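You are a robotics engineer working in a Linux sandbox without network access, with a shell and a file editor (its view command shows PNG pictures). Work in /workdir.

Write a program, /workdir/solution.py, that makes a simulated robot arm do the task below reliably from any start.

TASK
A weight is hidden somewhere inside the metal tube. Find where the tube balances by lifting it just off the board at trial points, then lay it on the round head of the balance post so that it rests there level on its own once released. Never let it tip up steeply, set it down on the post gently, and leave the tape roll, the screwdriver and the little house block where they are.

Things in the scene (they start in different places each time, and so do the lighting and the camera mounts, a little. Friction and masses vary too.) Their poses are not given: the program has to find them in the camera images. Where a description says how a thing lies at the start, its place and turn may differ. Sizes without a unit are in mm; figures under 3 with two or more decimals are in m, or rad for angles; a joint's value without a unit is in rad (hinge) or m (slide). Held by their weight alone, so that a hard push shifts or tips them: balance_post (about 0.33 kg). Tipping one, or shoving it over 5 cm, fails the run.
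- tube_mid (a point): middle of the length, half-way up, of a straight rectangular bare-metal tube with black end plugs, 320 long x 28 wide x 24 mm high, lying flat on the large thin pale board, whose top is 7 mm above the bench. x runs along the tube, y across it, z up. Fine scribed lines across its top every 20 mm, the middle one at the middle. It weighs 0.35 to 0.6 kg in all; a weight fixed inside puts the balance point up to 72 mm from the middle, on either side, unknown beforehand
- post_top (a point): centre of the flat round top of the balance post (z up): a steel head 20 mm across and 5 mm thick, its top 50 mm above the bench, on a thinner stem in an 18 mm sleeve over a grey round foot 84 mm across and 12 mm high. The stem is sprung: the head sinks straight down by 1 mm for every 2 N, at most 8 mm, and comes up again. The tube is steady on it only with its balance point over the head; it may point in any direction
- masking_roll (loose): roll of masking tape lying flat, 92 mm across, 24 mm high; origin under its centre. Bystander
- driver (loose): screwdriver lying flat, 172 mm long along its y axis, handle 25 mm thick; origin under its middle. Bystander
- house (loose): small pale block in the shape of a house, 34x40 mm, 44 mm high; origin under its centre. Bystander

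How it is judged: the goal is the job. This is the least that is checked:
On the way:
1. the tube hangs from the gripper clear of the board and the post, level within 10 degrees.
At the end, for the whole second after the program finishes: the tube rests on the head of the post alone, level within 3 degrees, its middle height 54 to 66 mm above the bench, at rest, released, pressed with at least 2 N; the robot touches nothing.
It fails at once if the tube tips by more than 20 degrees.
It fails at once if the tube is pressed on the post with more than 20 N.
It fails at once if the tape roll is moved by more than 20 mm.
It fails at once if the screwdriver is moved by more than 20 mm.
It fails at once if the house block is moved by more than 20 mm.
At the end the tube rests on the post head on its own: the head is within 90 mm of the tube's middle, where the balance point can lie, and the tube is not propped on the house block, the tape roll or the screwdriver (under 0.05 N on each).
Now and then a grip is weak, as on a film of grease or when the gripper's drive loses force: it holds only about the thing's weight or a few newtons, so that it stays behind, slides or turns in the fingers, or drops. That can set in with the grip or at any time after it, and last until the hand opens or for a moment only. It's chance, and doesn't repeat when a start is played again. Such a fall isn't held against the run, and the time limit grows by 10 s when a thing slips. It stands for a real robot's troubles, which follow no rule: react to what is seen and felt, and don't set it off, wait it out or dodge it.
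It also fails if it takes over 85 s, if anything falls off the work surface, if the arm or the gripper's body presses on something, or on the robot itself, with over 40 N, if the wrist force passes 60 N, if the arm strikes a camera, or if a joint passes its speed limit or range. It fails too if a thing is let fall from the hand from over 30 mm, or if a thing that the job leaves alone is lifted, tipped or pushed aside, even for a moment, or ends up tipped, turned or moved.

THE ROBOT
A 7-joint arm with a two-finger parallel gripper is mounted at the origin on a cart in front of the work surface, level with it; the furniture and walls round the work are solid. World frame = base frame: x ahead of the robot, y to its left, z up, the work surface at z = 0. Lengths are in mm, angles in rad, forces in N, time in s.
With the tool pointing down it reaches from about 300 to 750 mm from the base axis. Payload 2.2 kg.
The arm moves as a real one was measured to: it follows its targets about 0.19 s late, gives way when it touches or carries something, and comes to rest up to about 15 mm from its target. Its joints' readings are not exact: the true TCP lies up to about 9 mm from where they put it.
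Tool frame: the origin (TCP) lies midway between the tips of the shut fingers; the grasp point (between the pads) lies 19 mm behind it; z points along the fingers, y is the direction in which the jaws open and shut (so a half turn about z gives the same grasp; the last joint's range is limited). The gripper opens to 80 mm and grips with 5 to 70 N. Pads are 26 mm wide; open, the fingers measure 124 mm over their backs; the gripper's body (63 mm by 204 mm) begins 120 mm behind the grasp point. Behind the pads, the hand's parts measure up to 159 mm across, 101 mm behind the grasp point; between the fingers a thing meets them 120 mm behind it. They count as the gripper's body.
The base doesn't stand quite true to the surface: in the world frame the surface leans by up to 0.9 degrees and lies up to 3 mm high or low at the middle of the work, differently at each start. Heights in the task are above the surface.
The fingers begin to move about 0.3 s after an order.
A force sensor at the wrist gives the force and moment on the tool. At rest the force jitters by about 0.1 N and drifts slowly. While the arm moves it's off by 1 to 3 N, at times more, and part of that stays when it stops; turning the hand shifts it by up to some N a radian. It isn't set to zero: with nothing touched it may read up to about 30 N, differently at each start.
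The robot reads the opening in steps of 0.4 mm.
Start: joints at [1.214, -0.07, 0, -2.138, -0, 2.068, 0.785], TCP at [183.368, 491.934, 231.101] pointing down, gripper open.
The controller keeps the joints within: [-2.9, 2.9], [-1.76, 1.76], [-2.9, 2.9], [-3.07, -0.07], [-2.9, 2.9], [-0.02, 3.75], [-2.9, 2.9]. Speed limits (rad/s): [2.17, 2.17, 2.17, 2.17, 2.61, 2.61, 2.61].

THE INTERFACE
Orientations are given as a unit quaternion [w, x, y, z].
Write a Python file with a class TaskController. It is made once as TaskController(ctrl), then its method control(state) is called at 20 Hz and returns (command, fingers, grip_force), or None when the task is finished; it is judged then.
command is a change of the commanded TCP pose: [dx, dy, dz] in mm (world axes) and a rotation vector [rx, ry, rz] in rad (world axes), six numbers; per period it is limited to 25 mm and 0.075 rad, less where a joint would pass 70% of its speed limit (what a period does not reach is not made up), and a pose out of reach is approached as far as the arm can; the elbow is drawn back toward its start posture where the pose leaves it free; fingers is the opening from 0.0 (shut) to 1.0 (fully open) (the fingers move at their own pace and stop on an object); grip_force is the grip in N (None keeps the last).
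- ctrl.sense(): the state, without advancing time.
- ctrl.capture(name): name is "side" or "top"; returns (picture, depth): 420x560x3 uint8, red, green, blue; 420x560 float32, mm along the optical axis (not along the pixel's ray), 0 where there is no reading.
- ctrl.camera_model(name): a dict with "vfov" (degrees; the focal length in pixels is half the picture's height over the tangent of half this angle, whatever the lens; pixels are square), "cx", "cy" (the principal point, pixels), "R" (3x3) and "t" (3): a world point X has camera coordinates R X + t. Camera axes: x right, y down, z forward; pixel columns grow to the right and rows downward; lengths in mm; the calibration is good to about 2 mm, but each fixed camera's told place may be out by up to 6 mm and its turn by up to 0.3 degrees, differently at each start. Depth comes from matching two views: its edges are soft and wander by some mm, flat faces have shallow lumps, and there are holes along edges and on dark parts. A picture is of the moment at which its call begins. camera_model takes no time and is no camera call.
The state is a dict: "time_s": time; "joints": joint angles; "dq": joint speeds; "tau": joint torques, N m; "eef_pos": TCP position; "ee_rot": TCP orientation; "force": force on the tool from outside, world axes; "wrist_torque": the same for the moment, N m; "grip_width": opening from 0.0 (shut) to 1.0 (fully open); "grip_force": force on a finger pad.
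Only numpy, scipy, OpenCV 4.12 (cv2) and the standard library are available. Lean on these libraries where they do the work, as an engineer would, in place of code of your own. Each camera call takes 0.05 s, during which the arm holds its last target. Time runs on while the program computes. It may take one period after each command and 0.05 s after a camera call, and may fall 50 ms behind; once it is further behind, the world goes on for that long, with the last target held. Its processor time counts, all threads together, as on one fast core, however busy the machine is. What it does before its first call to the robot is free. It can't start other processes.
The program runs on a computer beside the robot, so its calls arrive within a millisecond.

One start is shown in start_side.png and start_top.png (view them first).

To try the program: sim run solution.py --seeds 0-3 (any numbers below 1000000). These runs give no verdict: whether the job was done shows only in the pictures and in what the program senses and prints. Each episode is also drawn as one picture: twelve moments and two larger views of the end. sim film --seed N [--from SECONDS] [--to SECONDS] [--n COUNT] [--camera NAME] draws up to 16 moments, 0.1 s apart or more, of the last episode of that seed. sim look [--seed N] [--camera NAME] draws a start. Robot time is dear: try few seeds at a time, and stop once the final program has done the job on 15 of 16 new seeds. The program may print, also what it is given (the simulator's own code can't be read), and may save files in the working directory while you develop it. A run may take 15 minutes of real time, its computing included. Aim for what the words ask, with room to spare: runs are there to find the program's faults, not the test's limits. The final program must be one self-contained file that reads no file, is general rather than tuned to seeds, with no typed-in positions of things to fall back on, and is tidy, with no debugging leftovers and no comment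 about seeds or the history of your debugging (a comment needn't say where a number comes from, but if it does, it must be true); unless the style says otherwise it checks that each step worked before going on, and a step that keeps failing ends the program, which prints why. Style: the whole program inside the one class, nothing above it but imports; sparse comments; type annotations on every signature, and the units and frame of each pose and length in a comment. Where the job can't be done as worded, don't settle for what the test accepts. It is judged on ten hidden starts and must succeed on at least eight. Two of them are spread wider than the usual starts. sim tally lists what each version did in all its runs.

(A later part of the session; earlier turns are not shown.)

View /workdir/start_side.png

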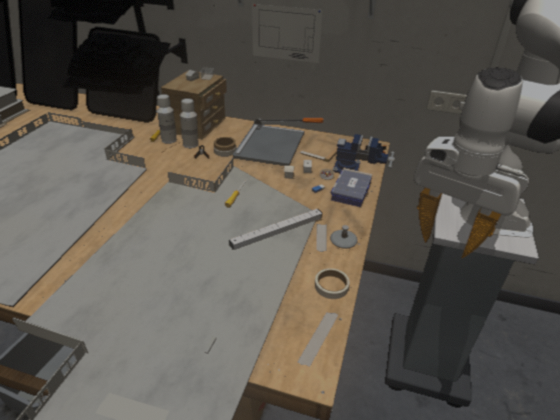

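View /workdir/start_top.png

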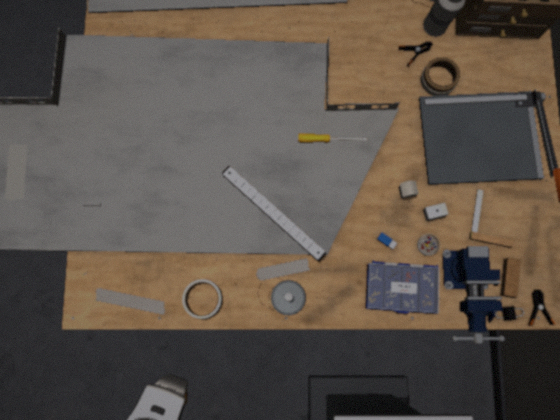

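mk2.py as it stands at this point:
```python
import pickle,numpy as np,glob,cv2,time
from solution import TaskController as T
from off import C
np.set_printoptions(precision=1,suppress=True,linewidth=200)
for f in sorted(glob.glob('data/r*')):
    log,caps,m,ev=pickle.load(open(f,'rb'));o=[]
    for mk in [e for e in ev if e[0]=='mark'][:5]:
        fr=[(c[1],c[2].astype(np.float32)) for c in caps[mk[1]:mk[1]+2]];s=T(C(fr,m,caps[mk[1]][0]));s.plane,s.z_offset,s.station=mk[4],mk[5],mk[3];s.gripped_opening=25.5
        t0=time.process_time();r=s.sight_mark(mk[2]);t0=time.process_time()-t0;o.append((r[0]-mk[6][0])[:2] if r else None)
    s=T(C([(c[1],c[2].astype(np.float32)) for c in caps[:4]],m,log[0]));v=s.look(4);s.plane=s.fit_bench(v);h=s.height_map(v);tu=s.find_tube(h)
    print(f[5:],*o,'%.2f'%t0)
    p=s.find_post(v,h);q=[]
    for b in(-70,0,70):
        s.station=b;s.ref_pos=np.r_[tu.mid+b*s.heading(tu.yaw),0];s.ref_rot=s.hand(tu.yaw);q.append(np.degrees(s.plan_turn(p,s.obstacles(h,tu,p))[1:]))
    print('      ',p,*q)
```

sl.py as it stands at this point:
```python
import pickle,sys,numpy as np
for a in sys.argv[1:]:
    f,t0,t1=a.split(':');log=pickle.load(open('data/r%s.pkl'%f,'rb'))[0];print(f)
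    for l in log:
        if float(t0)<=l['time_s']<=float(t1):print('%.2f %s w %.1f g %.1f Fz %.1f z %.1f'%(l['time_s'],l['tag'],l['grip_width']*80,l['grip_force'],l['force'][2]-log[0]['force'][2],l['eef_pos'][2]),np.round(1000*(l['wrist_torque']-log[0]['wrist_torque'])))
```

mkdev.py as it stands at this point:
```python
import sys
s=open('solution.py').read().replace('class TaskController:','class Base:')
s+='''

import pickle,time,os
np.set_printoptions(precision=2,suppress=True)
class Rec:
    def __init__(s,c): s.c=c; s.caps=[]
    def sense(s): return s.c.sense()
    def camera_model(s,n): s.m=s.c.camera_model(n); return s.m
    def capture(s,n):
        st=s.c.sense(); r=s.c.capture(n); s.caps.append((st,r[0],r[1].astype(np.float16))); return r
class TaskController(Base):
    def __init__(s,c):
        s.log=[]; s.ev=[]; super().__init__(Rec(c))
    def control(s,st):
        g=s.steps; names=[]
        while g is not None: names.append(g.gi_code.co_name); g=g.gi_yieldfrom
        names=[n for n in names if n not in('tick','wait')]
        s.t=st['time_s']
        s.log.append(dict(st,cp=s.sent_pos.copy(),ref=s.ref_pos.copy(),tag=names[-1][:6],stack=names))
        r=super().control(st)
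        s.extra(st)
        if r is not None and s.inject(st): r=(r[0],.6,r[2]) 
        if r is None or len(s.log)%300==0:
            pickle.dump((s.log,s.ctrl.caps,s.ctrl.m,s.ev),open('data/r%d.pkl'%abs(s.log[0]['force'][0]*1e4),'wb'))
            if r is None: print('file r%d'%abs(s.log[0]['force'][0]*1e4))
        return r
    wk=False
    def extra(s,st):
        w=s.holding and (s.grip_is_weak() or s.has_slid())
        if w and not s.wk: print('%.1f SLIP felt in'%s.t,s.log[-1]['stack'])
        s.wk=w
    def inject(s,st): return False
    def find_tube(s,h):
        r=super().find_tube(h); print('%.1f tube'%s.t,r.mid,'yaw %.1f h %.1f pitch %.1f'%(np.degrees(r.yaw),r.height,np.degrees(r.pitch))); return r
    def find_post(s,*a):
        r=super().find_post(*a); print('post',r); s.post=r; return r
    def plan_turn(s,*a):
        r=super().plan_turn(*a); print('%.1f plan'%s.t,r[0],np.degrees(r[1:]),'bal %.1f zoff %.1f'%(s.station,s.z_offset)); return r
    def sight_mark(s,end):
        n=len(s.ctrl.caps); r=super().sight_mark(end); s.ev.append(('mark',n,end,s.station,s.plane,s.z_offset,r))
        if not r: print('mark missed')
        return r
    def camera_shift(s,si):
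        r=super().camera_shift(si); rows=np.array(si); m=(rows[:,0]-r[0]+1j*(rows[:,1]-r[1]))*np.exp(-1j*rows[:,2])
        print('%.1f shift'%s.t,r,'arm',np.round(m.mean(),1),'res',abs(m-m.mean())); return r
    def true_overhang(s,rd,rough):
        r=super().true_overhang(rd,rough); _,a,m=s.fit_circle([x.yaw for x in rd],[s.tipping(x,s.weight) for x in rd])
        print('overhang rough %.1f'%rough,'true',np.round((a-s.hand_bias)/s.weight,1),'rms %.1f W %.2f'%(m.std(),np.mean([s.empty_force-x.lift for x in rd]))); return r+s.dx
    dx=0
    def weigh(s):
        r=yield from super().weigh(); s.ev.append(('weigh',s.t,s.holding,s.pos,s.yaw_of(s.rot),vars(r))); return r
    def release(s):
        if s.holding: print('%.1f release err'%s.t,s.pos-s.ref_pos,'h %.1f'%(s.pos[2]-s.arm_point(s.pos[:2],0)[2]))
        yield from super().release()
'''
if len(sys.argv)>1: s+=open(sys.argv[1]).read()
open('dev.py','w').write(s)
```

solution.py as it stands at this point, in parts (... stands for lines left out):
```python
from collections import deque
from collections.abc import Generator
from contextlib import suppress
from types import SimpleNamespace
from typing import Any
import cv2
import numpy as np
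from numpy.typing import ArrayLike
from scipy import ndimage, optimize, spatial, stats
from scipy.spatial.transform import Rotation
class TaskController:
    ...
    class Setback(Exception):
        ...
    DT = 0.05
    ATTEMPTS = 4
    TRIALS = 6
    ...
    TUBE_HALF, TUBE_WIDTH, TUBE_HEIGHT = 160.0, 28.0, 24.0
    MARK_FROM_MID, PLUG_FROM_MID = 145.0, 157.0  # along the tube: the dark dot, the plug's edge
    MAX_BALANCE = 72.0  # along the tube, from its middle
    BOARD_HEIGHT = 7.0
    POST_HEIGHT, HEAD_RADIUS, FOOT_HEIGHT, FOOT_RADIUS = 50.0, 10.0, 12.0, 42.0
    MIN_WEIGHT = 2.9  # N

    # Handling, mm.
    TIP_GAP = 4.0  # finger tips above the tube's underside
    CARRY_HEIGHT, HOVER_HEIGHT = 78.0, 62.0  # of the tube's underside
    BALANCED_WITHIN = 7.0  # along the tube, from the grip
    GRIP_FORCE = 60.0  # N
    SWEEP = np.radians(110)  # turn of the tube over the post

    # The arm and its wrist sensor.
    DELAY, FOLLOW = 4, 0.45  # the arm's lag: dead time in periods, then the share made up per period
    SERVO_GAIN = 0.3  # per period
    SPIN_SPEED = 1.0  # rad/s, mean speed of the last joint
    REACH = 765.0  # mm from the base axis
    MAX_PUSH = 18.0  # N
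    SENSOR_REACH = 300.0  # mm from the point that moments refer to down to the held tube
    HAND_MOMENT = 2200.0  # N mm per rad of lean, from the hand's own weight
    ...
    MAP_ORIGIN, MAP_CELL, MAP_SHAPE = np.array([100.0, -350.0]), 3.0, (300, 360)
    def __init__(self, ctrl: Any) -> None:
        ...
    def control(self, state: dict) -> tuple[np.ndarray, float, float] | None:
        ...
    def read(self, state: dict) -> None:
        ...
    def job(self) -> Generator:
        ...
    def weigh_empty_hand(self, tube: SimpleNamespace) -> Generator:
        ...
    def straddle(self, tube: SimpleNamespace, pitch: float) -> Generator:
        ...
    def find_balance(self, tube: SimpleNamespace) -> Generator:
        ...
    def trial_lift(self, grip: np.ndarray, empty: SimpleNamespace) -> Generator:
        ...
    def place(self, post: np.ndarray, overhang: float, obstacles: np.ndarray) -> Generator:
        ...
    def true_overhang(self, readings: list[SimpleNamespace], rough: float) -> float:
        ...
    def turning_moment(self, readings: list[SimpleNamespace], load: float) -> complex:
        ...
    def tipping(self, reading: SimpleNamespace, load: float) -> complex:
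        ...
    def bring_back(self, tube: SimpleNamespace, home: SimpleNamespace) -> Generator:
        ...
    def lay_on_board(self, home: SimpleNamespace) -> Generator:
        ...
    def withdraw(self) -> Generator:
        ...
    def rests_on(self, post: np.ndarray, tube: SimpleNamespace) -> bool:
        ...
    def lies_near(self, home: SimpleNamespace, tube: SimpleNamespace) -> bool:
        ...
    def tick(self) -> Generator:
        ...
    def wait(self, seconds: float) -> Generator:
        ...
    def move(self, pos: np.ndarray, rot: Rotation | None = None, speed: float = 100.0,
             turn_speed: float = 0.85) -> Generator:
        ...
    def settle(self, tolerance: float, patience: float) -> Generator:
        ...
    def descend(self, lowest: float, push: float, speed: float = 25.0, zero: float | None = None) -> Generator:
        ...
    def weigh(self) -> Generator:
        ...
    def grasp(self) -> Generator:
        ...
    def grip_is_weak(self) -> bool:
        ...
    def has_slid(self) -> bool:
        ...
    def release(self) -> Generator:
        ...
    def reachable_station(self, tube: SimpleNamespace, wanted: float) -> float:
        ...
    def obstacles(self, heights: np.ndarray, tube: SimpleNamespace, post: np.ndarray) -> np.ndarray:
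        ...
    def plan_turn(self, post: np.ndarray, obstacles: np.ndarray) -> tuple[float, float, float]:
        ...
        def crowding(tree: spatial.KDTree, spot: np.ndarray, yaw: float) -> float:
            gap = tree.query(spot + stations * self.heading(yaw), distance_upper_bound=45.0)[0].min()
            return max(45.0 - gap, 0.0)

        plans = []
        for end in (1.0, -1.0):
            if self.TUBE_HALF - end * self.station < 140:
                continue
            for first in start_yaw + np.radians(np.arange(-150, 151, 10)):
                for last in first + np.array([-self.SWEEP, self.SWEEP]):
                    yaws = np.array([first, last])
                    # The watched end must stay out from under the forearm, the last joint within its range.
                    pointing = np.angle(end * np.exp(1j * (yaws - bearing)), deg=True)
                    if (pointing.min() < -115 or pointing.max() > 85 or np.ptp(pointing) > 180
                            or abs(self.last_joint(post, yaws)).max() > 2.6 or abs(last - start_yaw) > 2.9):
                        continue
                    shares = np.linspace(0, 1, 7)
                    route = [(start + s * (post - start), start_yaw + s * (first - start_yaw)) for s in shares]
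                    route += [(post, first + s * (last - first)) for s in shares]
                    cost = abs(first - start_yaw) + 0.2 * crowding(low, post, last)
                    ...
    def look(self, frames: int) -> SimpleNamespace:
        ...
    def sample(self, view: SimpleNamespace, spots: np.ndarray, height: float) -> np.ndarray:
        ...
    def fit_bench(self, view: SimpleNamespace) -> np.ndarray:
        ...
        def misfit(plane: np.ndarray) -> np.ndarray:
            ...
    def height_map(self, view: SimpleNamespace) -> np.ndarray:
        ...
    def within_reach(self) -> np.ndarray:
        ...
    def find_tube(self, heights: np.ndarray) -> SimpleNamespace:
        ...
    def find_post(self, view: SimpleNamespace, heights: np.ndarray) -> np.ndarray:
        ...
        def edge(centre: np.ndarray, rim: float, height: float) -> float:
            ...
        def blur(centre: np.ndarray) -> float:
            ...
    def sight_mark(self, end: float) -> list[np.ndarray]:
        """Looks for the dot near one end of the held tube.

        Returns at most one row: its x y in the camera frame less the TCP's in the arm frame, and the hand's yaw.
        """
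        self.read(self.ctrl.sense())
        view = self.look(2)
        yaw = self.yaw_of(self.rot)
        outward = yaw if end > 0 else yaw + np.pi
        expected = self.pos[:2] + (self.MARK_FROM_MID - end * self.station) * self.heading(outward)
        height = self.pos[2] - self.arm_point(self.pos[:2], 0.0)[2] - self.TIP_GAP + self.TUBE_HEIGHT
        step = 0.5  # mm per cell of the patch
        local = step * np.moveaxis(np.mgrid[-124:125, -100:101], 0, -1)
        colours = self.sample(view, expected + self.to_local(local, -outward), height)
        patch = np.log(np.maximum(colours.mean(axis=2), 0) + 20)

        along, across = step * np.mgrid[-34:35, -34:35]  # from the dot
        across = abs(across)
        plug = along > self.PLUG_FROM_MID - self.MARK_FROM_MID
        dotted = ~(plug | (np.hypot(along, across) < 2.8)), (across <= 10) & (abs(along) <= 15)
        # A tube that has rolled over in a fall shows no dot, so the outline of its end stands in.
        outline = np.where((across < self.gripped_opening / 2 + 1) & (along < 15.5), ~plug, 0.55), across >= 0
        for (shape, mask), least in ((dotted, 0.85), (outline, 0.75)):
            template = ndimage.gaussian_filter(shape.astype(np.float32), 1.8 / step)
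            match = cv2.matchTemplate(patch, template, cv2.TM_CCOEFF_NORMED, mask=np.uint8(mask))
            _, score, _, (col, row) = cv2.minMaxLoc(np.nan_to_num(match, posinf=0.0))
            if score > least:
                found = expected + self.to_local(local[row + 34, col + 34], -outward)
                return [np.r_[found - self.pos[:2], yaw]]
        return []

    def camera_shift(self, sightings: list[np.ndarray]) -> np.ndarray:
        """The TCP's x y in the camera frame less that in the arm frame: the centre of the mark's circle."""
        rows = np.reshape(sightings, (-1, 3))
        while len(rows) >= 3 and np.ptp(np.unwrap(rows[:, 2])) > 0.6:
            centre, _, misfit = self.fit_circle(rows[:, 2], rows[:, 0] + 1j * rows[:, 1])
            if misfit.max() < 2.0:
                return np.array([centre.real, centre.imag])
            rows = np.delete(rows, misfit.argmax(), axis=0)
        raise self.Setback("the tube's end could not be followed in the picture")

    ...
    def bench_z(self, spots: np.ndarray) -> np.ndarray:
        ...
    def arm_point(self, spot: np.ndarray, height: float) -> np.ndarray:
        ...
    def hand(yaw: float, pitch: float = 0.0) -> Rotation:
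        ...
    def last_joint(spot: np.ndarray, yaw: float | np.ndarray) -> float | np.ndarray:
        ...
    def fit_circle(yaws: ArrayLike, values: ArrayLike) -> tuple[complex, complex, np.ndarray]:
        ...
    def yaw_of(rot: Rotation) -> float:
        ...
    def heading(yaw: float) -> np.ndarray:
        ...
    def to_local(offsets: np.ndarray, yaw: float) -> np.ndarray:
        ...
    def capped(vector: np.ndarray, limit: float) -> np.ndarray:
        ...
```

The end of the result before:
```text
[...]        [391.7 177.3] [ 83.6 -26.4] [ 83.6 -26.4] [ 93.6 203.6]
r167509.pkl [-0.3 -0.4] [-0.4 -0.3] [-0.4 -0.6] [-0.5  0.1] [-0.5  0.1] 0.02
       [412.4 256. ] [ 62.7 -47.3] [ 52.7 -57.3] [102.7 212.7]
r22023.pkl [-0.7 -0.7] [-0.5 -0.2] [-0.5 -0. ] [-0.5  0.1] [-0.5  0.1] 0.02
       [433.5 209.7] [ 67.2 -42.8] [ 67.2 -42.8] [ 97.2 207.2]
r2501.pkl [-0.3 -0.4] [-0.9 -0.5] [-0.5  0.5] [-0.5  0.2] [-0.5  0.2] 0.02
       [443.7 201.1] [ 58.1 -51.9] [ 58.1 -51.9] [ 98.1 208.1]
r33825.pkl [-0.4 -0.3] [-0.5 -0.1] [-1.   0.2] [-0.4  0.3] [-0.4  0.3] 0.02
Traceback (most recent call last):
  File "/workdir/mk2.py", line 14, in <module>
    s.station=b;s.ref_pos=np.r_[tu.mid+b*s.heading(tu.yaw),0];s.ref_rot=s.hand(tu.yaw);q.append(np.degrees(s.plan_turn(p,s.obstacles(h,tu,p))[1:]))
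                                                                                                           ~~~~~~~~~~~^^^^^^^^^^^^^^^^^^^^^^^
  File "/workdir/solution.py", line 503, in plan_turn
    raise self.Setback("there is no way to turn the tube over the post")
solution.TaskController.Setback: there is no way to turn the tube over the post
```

```bash
cd /workdir; python3 - <<'E'
exec(open('ed.py').read())
between("        along, across = step * np.mgrid[-34:35","    def camera_shift",'''        along, across = step * np.mgrid[-34:35, -34:35]  # from the dot
        plug = along > self.PLUG_FROM_MID - self.MARK_FROM_MID

        def likeness(shape: np.ndarray, mask: np.ndarray | None) -> np.ndarray:
            template = ndimage.gaussian_filter(shape.astype(np.float32), 1.8 / step)
            return np.nan_to_num(cv2.matchTemplate(patch, template, cv2.TM_CCOEFF_NORMED, mask=mask), posinf=0.0)

        dark_spot = ndimage.gaussian_laplace(patch, 2.2 / step)[34:-34, 34:-34] > 0.004
        top_face = np.uint8((abs(across) <= 10) & (abs(along) <= 15))
        match = likeness(~plug & (np.hypot(along, across) > 2.8), top_face) * dark_spot
        if match.max() < 0.85:
            # A tube that has rolled over in a fall shows no dot, so the outline of its end stands in.
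            inside = (abs(across) < self.gripped_opening / 2 + 1) & (along < 15.5)
            match = likeness(np.where(inside, ~plug, 0.55), None)
        if match.max() < 0.75:
            return []
        found = local[34:-34, 34:-34][np.unravel_index(match.argmax(), match.shape)]
        return [np.r_[expected + self.to_local(found, -outward) - self.pos[:2], yaw]]

''')
rep("    SWEEP = np.radians(110)  # turn of the tube over the post\n","    SWEEPS = np.radians([110, -110, 80, -80])  # turns of the tube over the post; wider measures better\n")
rep("first + np.array([-self.SWEEP, self.SWEEP])","first + self.SWEEPS")
rep("abs(last - start_yaw) > 2.9","abs(last - start_yaw) > 3.0")
rep("cost = abs(first - start_yaw) + 0.2","cost = abs(first - start_yaw) - 3.0 * abs(last - first) + 0.2")
save()
E
cat >> mk2.py <<'E'
    s.ref_pos=np.r_[tu.mid,0]
for y in range(-10,140,15):
  for py in (60,200,400):
    for b in(-80,0,80):
        s.station=b;s.ref_rot=s.hand(np.radians(y))
        try:s.plan_turn(np.array([420.,py]),s.obstacles(h,tu,p))
        except Exception:print('none',y,py,b)
E
python3 mk2.py
```

```text
r112268.pkl [-0.3 -0.4] [-0.5 -0.2] [-1.  0.] [-0.9  0.5] [-0.2  0.7] 0.03
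       [391.7 177.3] [ 83.6 -26.4] [ 83.6 -26.4] [ 93.6 203.6]
r167509.pkl [-0.3 -0.4] [-0.4 -0.3] [-0.4 -0.6] [-0.5  0.1] [-0.5  0.1] 0.02
       [412.4 256. ] [ 62.7 -47.3] [ 52.7 -57.3] [102.7 212.7]
r22023.pkl [-0.7 -0.7] [-0.5 -0.2] [-0.5 -0. ] [-0.5  0.1] [-0.5  0.1] 0.02
       [433.5 209.7] [ 67.2 -42.8] [ 67.2 -42.8] [ 97.2 207.2]
r2501.pkl [-0.3 -0.4] [-0.9 -0.5] [-0.5  0.5] [-0.5  0.2] [-0.5  0.2] 0.02
       [443.7 201.1] [ 58.1 -51.9] [ 58.1 -51.9] [ 98.1 208.1]
r33825.pkl [-0.4 -0.3] [-0.5 -0.1] [-1.   0.2] [-0.4  0.3] [-0.4  0.3] 0.02
       [399.  218.4] [ 71.3 -38.7] [ 71.3 -38.7] [101.3 211.3]
r40091.pkl [-0.4 -0.4] [-0.5 -0.2] [-1.   0.1] [-0.8  0.6] [-0.8  0.6] 0.02
       [444.2 343.1] [ 46.7 -63.3] [ 46.7 -63.3] [106.7 216.7]
r47512.pkl [-0.   0.5] [-0.2  0.4] [-0.4  0.3] [-1.   0.2] [-1.   0.2] 0.02
       [452.4 198.1] [ 60.6 -49.4] [ 60.6 -49.4] [ 90.6 200.6]
r5518.pkl [ 0.1 -0.7] [-0.2 -0.7] [-0.5 -0.1] [-0.5  0.1] [-0.5  0.1] 0.02
       [452.  154.7] [ 73.2 -36.8] [ 73.2 -36.8] [ 93.2 203.2]
r56963.pkl [-0.   0.5] [-0.2  0.4] [-0.8  0.6] [-0.5  0.1] [-1.   0.1] 0.02
       [440.1 241.6] [ 57.3 -52.7] [ 57.3 -52.7] [ 97.3 207.3]
r67665.pkl 0.02
       [444.9 157.5] [ 82.8 -27.2] [ 72.8 -37.2] [ 92.8 202.8]
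r74036.pkl [0. 0.] [-0.4 -0.3] [-0.4 -0.6] [-0.5  0. ] [-0.5  0. ] 0.02
       [422.6 330.1] [ 56.9 -53.1] [ 56.9 -53.1] [106.9 216.9]
r75191.pkl [-0.6 -0.8] [-0.4 -0.2] [-0.5 -0. ] [-0.5  0.2] [-0.7 -0.2] 0.02
       [433.3 175.6] [ 85. -25.] [ 75. -35.] [ 95. 205.]
r76109.pkl [-0.2 -0.4] [-0.4 -0.3] [-0.5 -0.2] [-0.5 -0. ] [-1. -0.] 0.02
       [416.5 235.5] [ 61.3 -48.7] [ 61.3 -48.7] [101.3 211.3]
none -10 200 80
none -10 400 80
none 5 400 80
```

```bash
cd /workdir; python3 mkdev.py; sim run dev.py --seeds 12-16 | grep -v "drawn"
```

```text
seed 12: ran (47.93 s, 0.57 s of it while the program computed)
  peaks (forces smoothed over 0.04 s; joint_speed as a share of its limit): {'wrist_N': 5.95, 'joint_speed': 0.62}
  printed:
    0.0 tube [643.57 277.86] yaw 47.3 h 29.2 pitch 0.8
    post [440.1  241.59]
    Trial lift: 5.18 N, balance point +25.1 mm from the grip.
    19.2 release err [-1.9  -0.78  0.  ] h 11.2
    Trial lift: 4.79 N, balance point +3.7 mm from the grip.
    25.1 plan -1.0 [ 97.31 207.31] bal 27.7 zoff 12.8
    overhang rough 3.7 true (0.4+0j) rms 5.1 W 4.93
    34.7 shift [-4.76  5.66] arm (-180+0.1j) res [0.4  0.48 0.28 0.31]
    36.3 shift [-4.53  5.84] arm (-180.1+0.4j) res [0.53 0.54 0.46 0.16 0.59]
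    41.3 release err [0.62 0.17 0.  ] h 50.7
    46.1 tube [483.87 260.16] yaw 27.8 h 70.1 pitch -0.6
    The tube rests level on the post.
    file r56963
seed 13: ran (48.38 s, 0.53 s of it while the program computed)
  peaks (forces smoothed over 0.04 s; joint_speed as a share of its limit): {'wrist_N': 7.34, 'joint_speed': 0.62}
  printed:
    0.0 tube [638.44 320.59] yaw 41.9 h 30.0 pitch 0.5
    post [426.11 313.72]
    Trial lift: 4.69 N, balance point -64.1 mm from the grip.
    19.9 release err [-2.01 -1.23  0.  ] h 10.5
    Trial lift: 4.70 N, balance point +1.5 mm from the grip.
    27.5 plan 1.0 [ 51.92 -58.08] bal -60.6 zoff 2.5
    overhang rough 1.5 true (-3.5-1j) rms 4.5 W 4.78
    36.2 shift [-1.15  3.45] arm (203+1.2j) res [0.23 0.28 0.07 0.15]
    37.8 shift [-1.07  3.22] arm (203+1.4j) res [0.31 0.31 0.25 0.24 0.49]
    42.3 release err [0.37 0.   0.  ] h 51.3
    46.6 tube [462.49 262.13] yaw -57.0 h 69.2 pitch 0.0
    The tube rests level on the post.
    file r34646
seed 14: ran (46.46 s, 0.56 s of it while the program computed)
  peaks (forces smoothed over 0.04 s; joint_speed as a share of its limit): {'wrist_N': 6.22, 'joint_speed': 0.61}
  printed:
    0.0 tube [611.28 318.24] yaw 54.1 h 30.8 pitch 0.9
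    post [399.71 206.03]
    Trial lift: 4.93 N, balance point -13.5 mm from the grip.
    19.2 release err [-1.48 -0.82  0.  ] h 10.5
    Trial lift: 5.16 N, balance point +2.7 mm from the grip.
    25.2 plan 1.0 [ 74.05 -35.95] bal -13.9 zoff 7.2
    mark missed
    overhang rough 2.7 true (1.1+0j) rms 4.7 W 5.16
    34.2 shift [-6.02  7.59] arm (152.6+0.6j) res [0.15 0.4  0.29]
    35.8 shift [-5.93  7.57] arm (152.6+0.7j) res [0.19 0.48 0.17 0.18]
    40.8 release err [1.23 0.35 0.  ] h 51.0
    44.7 tube [417.93 194.09] yaw -35.9 h 70.3 pitch 0.2
    The tube rests level on the post.
    file r92644
seed 15: ran (48.53 s, 0.53 s of it while the program computed)
  peaks (forces smoothed over 0.04 s; joint_speed as a share of its limit): {'wrist_N': 6.02, 'joint_speed': 0.62}
  printed:
    0.0 tube [633.04 286.76] yaw 51.6 h 30.1 pitch -0.7
    post [418.77 182.69]
    Trial lift: 5.00 N, balance point +40.6 mm from the grip.
    19.6 release err [-1.08 -0.49  0.  ] h 10.4
    Trial lift: 5.14 N, balance point +1.3 mm from the grip.
    25.9 plan -1.0 [ 91.57 201.57] bal 42.4 zoff 5.9
    overhang rough 1.3 true (1.4+0.8j) rms 4.5 W 4.98
    35.1 shift [-5.04  4.57] arm (-189.4-1j) res [0.21 0.34 0.09 0.07]
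    36.4 shift [-5.02  4.57] arm (-189.4-1j) res [0.22 0.34 0.07 0.04 0.04]
    41.9 release err [0.4  0.19 0.  ] h 48.9
    46.8 tube [471.99 200.8 ] yaw 22.4 h 69.8 pitch -0.8
    The tube rests level on the post.
    file r33897
seed 16: ran (49.31 s, 0.51 s of it while the program computed)
  peaks (forces smoothed over 0.04 s; joint_speed as a share of its limit): {'wrist_N': 6.34, 'joint_speed': 0.61}
  printed:
    0.0 tube [613.18 258.86] yaw 53.1 h 28.6 pitch -0.7
    post [421.61 206.58]
    Trial lift: 5.32 N, balance point +70.2 mm from the grip.
    20.4 release err [0.99 0.31 0.  ] h 10.8
    Trial lift: 5.35 N, balance point -1.7 mm from the grip.
    27.1 plan -1.0 [ 93.1 203.1] bal 71.6 zoff 2.2
    overhang rough -1.7 true 0.2j rms 4.5 W 5.36
    36.3 shift [-7.79 -2.29] arm (-211.2+0.9j) res [0.22 0.35 0.1  0.07]
    37.5 shift [-7.78 -2.31] arm (-211.2+0.9j) res [0.23 0.36 0.08 0.04 0.05]
    42.8 release err [0.46 0.53 0.  ] h 49.5
    47.5 tube [495.09 232.42] yaw 23.0 h 68.3 pitch 0.6
    The tube rests level on the post.
    file r81712
5 run
```

```bash
cd /workdir; python3 - <<'E'
import pickle,numpy as np,cv2
ims=[]
for f in('92644','81712'):
    log,caps,m,ev=pickle.load(open('data/r%s.pkl'%f,'rb'))
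    ims.append(np.hstack([cv2.resize(caps[e[1]][1][170:380,210:420],None,fx=2,fy=2) for e in [e for e in ev if e[0]=='mark'][:4]]))
cv2.imwrite('a.png',np.vstack(ims)[...,::-1])
E
cat > x3.txt <<'E'
    t_in=None
    def plan_turn(s,*a,_f=plan_turn):
        if s.t_in is None: s.t_in=s.t+DELAY
        return _f(s,*a)
    def inject(s,st): return s.t_in is not None and s.t_in<s.t<s.t_in+.25
E
sed -i 's/r=(r\[0\],.6,r\[2\])/r=(r[0],.42,r[2])/' mkdev.py
sed 's/DELAY/1.6/' x3.txt > x4.txt; python3 mkdev.py x4.txt; sim run dev.py --seeds 14 | grep -v "shift"
sed 's/DELAY/5.0/' x3.txt > x4.txt; python3 mkdev.py x4.txt; sim run dev.py --seeds 16 | grep -v "shift"
```

View /workdir/a.png

```text
seed 14: ran (42.8 s, 1.2 s of it while the program computed)
  peaks (forces smoothed over 0.04 s; joint_speed as a share of its limit): {'wrist_N': 6.21, 'joint_speed': 0.61}
  printed:
    0.0 tube [611.28 318.24] yaw 54.1 h 30.8 pitch 0.9
    post [399.71 206.03]
    Trial lift: 5.08 N, balance point -13.4 mm from the grip.
    19.2 release err [-1.48 -0.82  0.  ] h 10.5
    22.8 SLIP felt in ['job', 'find_balance', 'trial_lift', 'move']
    Trial lift: 5.16 N, balance point +1.4 mm from the grip.
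    26.5 release err [-1.27 -0.92  0.  ] h 12.2
    Trial lift: 5.01 N, balance point +0.9 mm from the grip.
    31.3 plan 1.0 [ 74.05 -35.95] bal -10.2 zoff 7.2
    33.3 SLIP felt in ['job', 'place']
    Attempt 1: the tube slipped out of the fingers.
    Attempt 2: the tube is not to be seen.
    Attempt 3: the tube is not to be seen.
    Attempt 4: the tube is not to be seen.
    Attempt 5: the tube is not to be seen.
    Giving up: the tube is still not on the post.
    file r92644
seed 14 drawn, picture: /workdir/pics/film_36_14.png
1 run
seed 16: ran (38.82 s, 0.52 s of it while the program computed)
  peaks (forces smoothed over 0.04 s; joint_speed as a share of its limit): {'wrist_N': 6.37, 'joint_speed': 0.61}
  printed:
    0.0 tube [613.18 258.86] yaw 53.1 h 28.6 pitch -0.7
    post [421.61 206.58]
    Trial lift: 5.24 N, balance point +71.7 mm from the grip.
    20.4 release err [1.   0.31 0.  ] h 10.9
    Trial lift: 5.26 N, balance point -3.3 mm from the grip.
    27.6 plan -1.0 [ 93.1 203.1] bal 74.9 zoff 2.2
    33.0 SLIP felt in ['job', 'place']
    Attempt 1: the tube slipped out of the fingers.
    37.1 tube [463.8  143.69] yaw 128.8 h 69.3 pitch -0.2
    The tube rests level on the post.
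    file r81712
seed 16 drawn, picture: /workdir/pics/film_37_16.png
1 run
```

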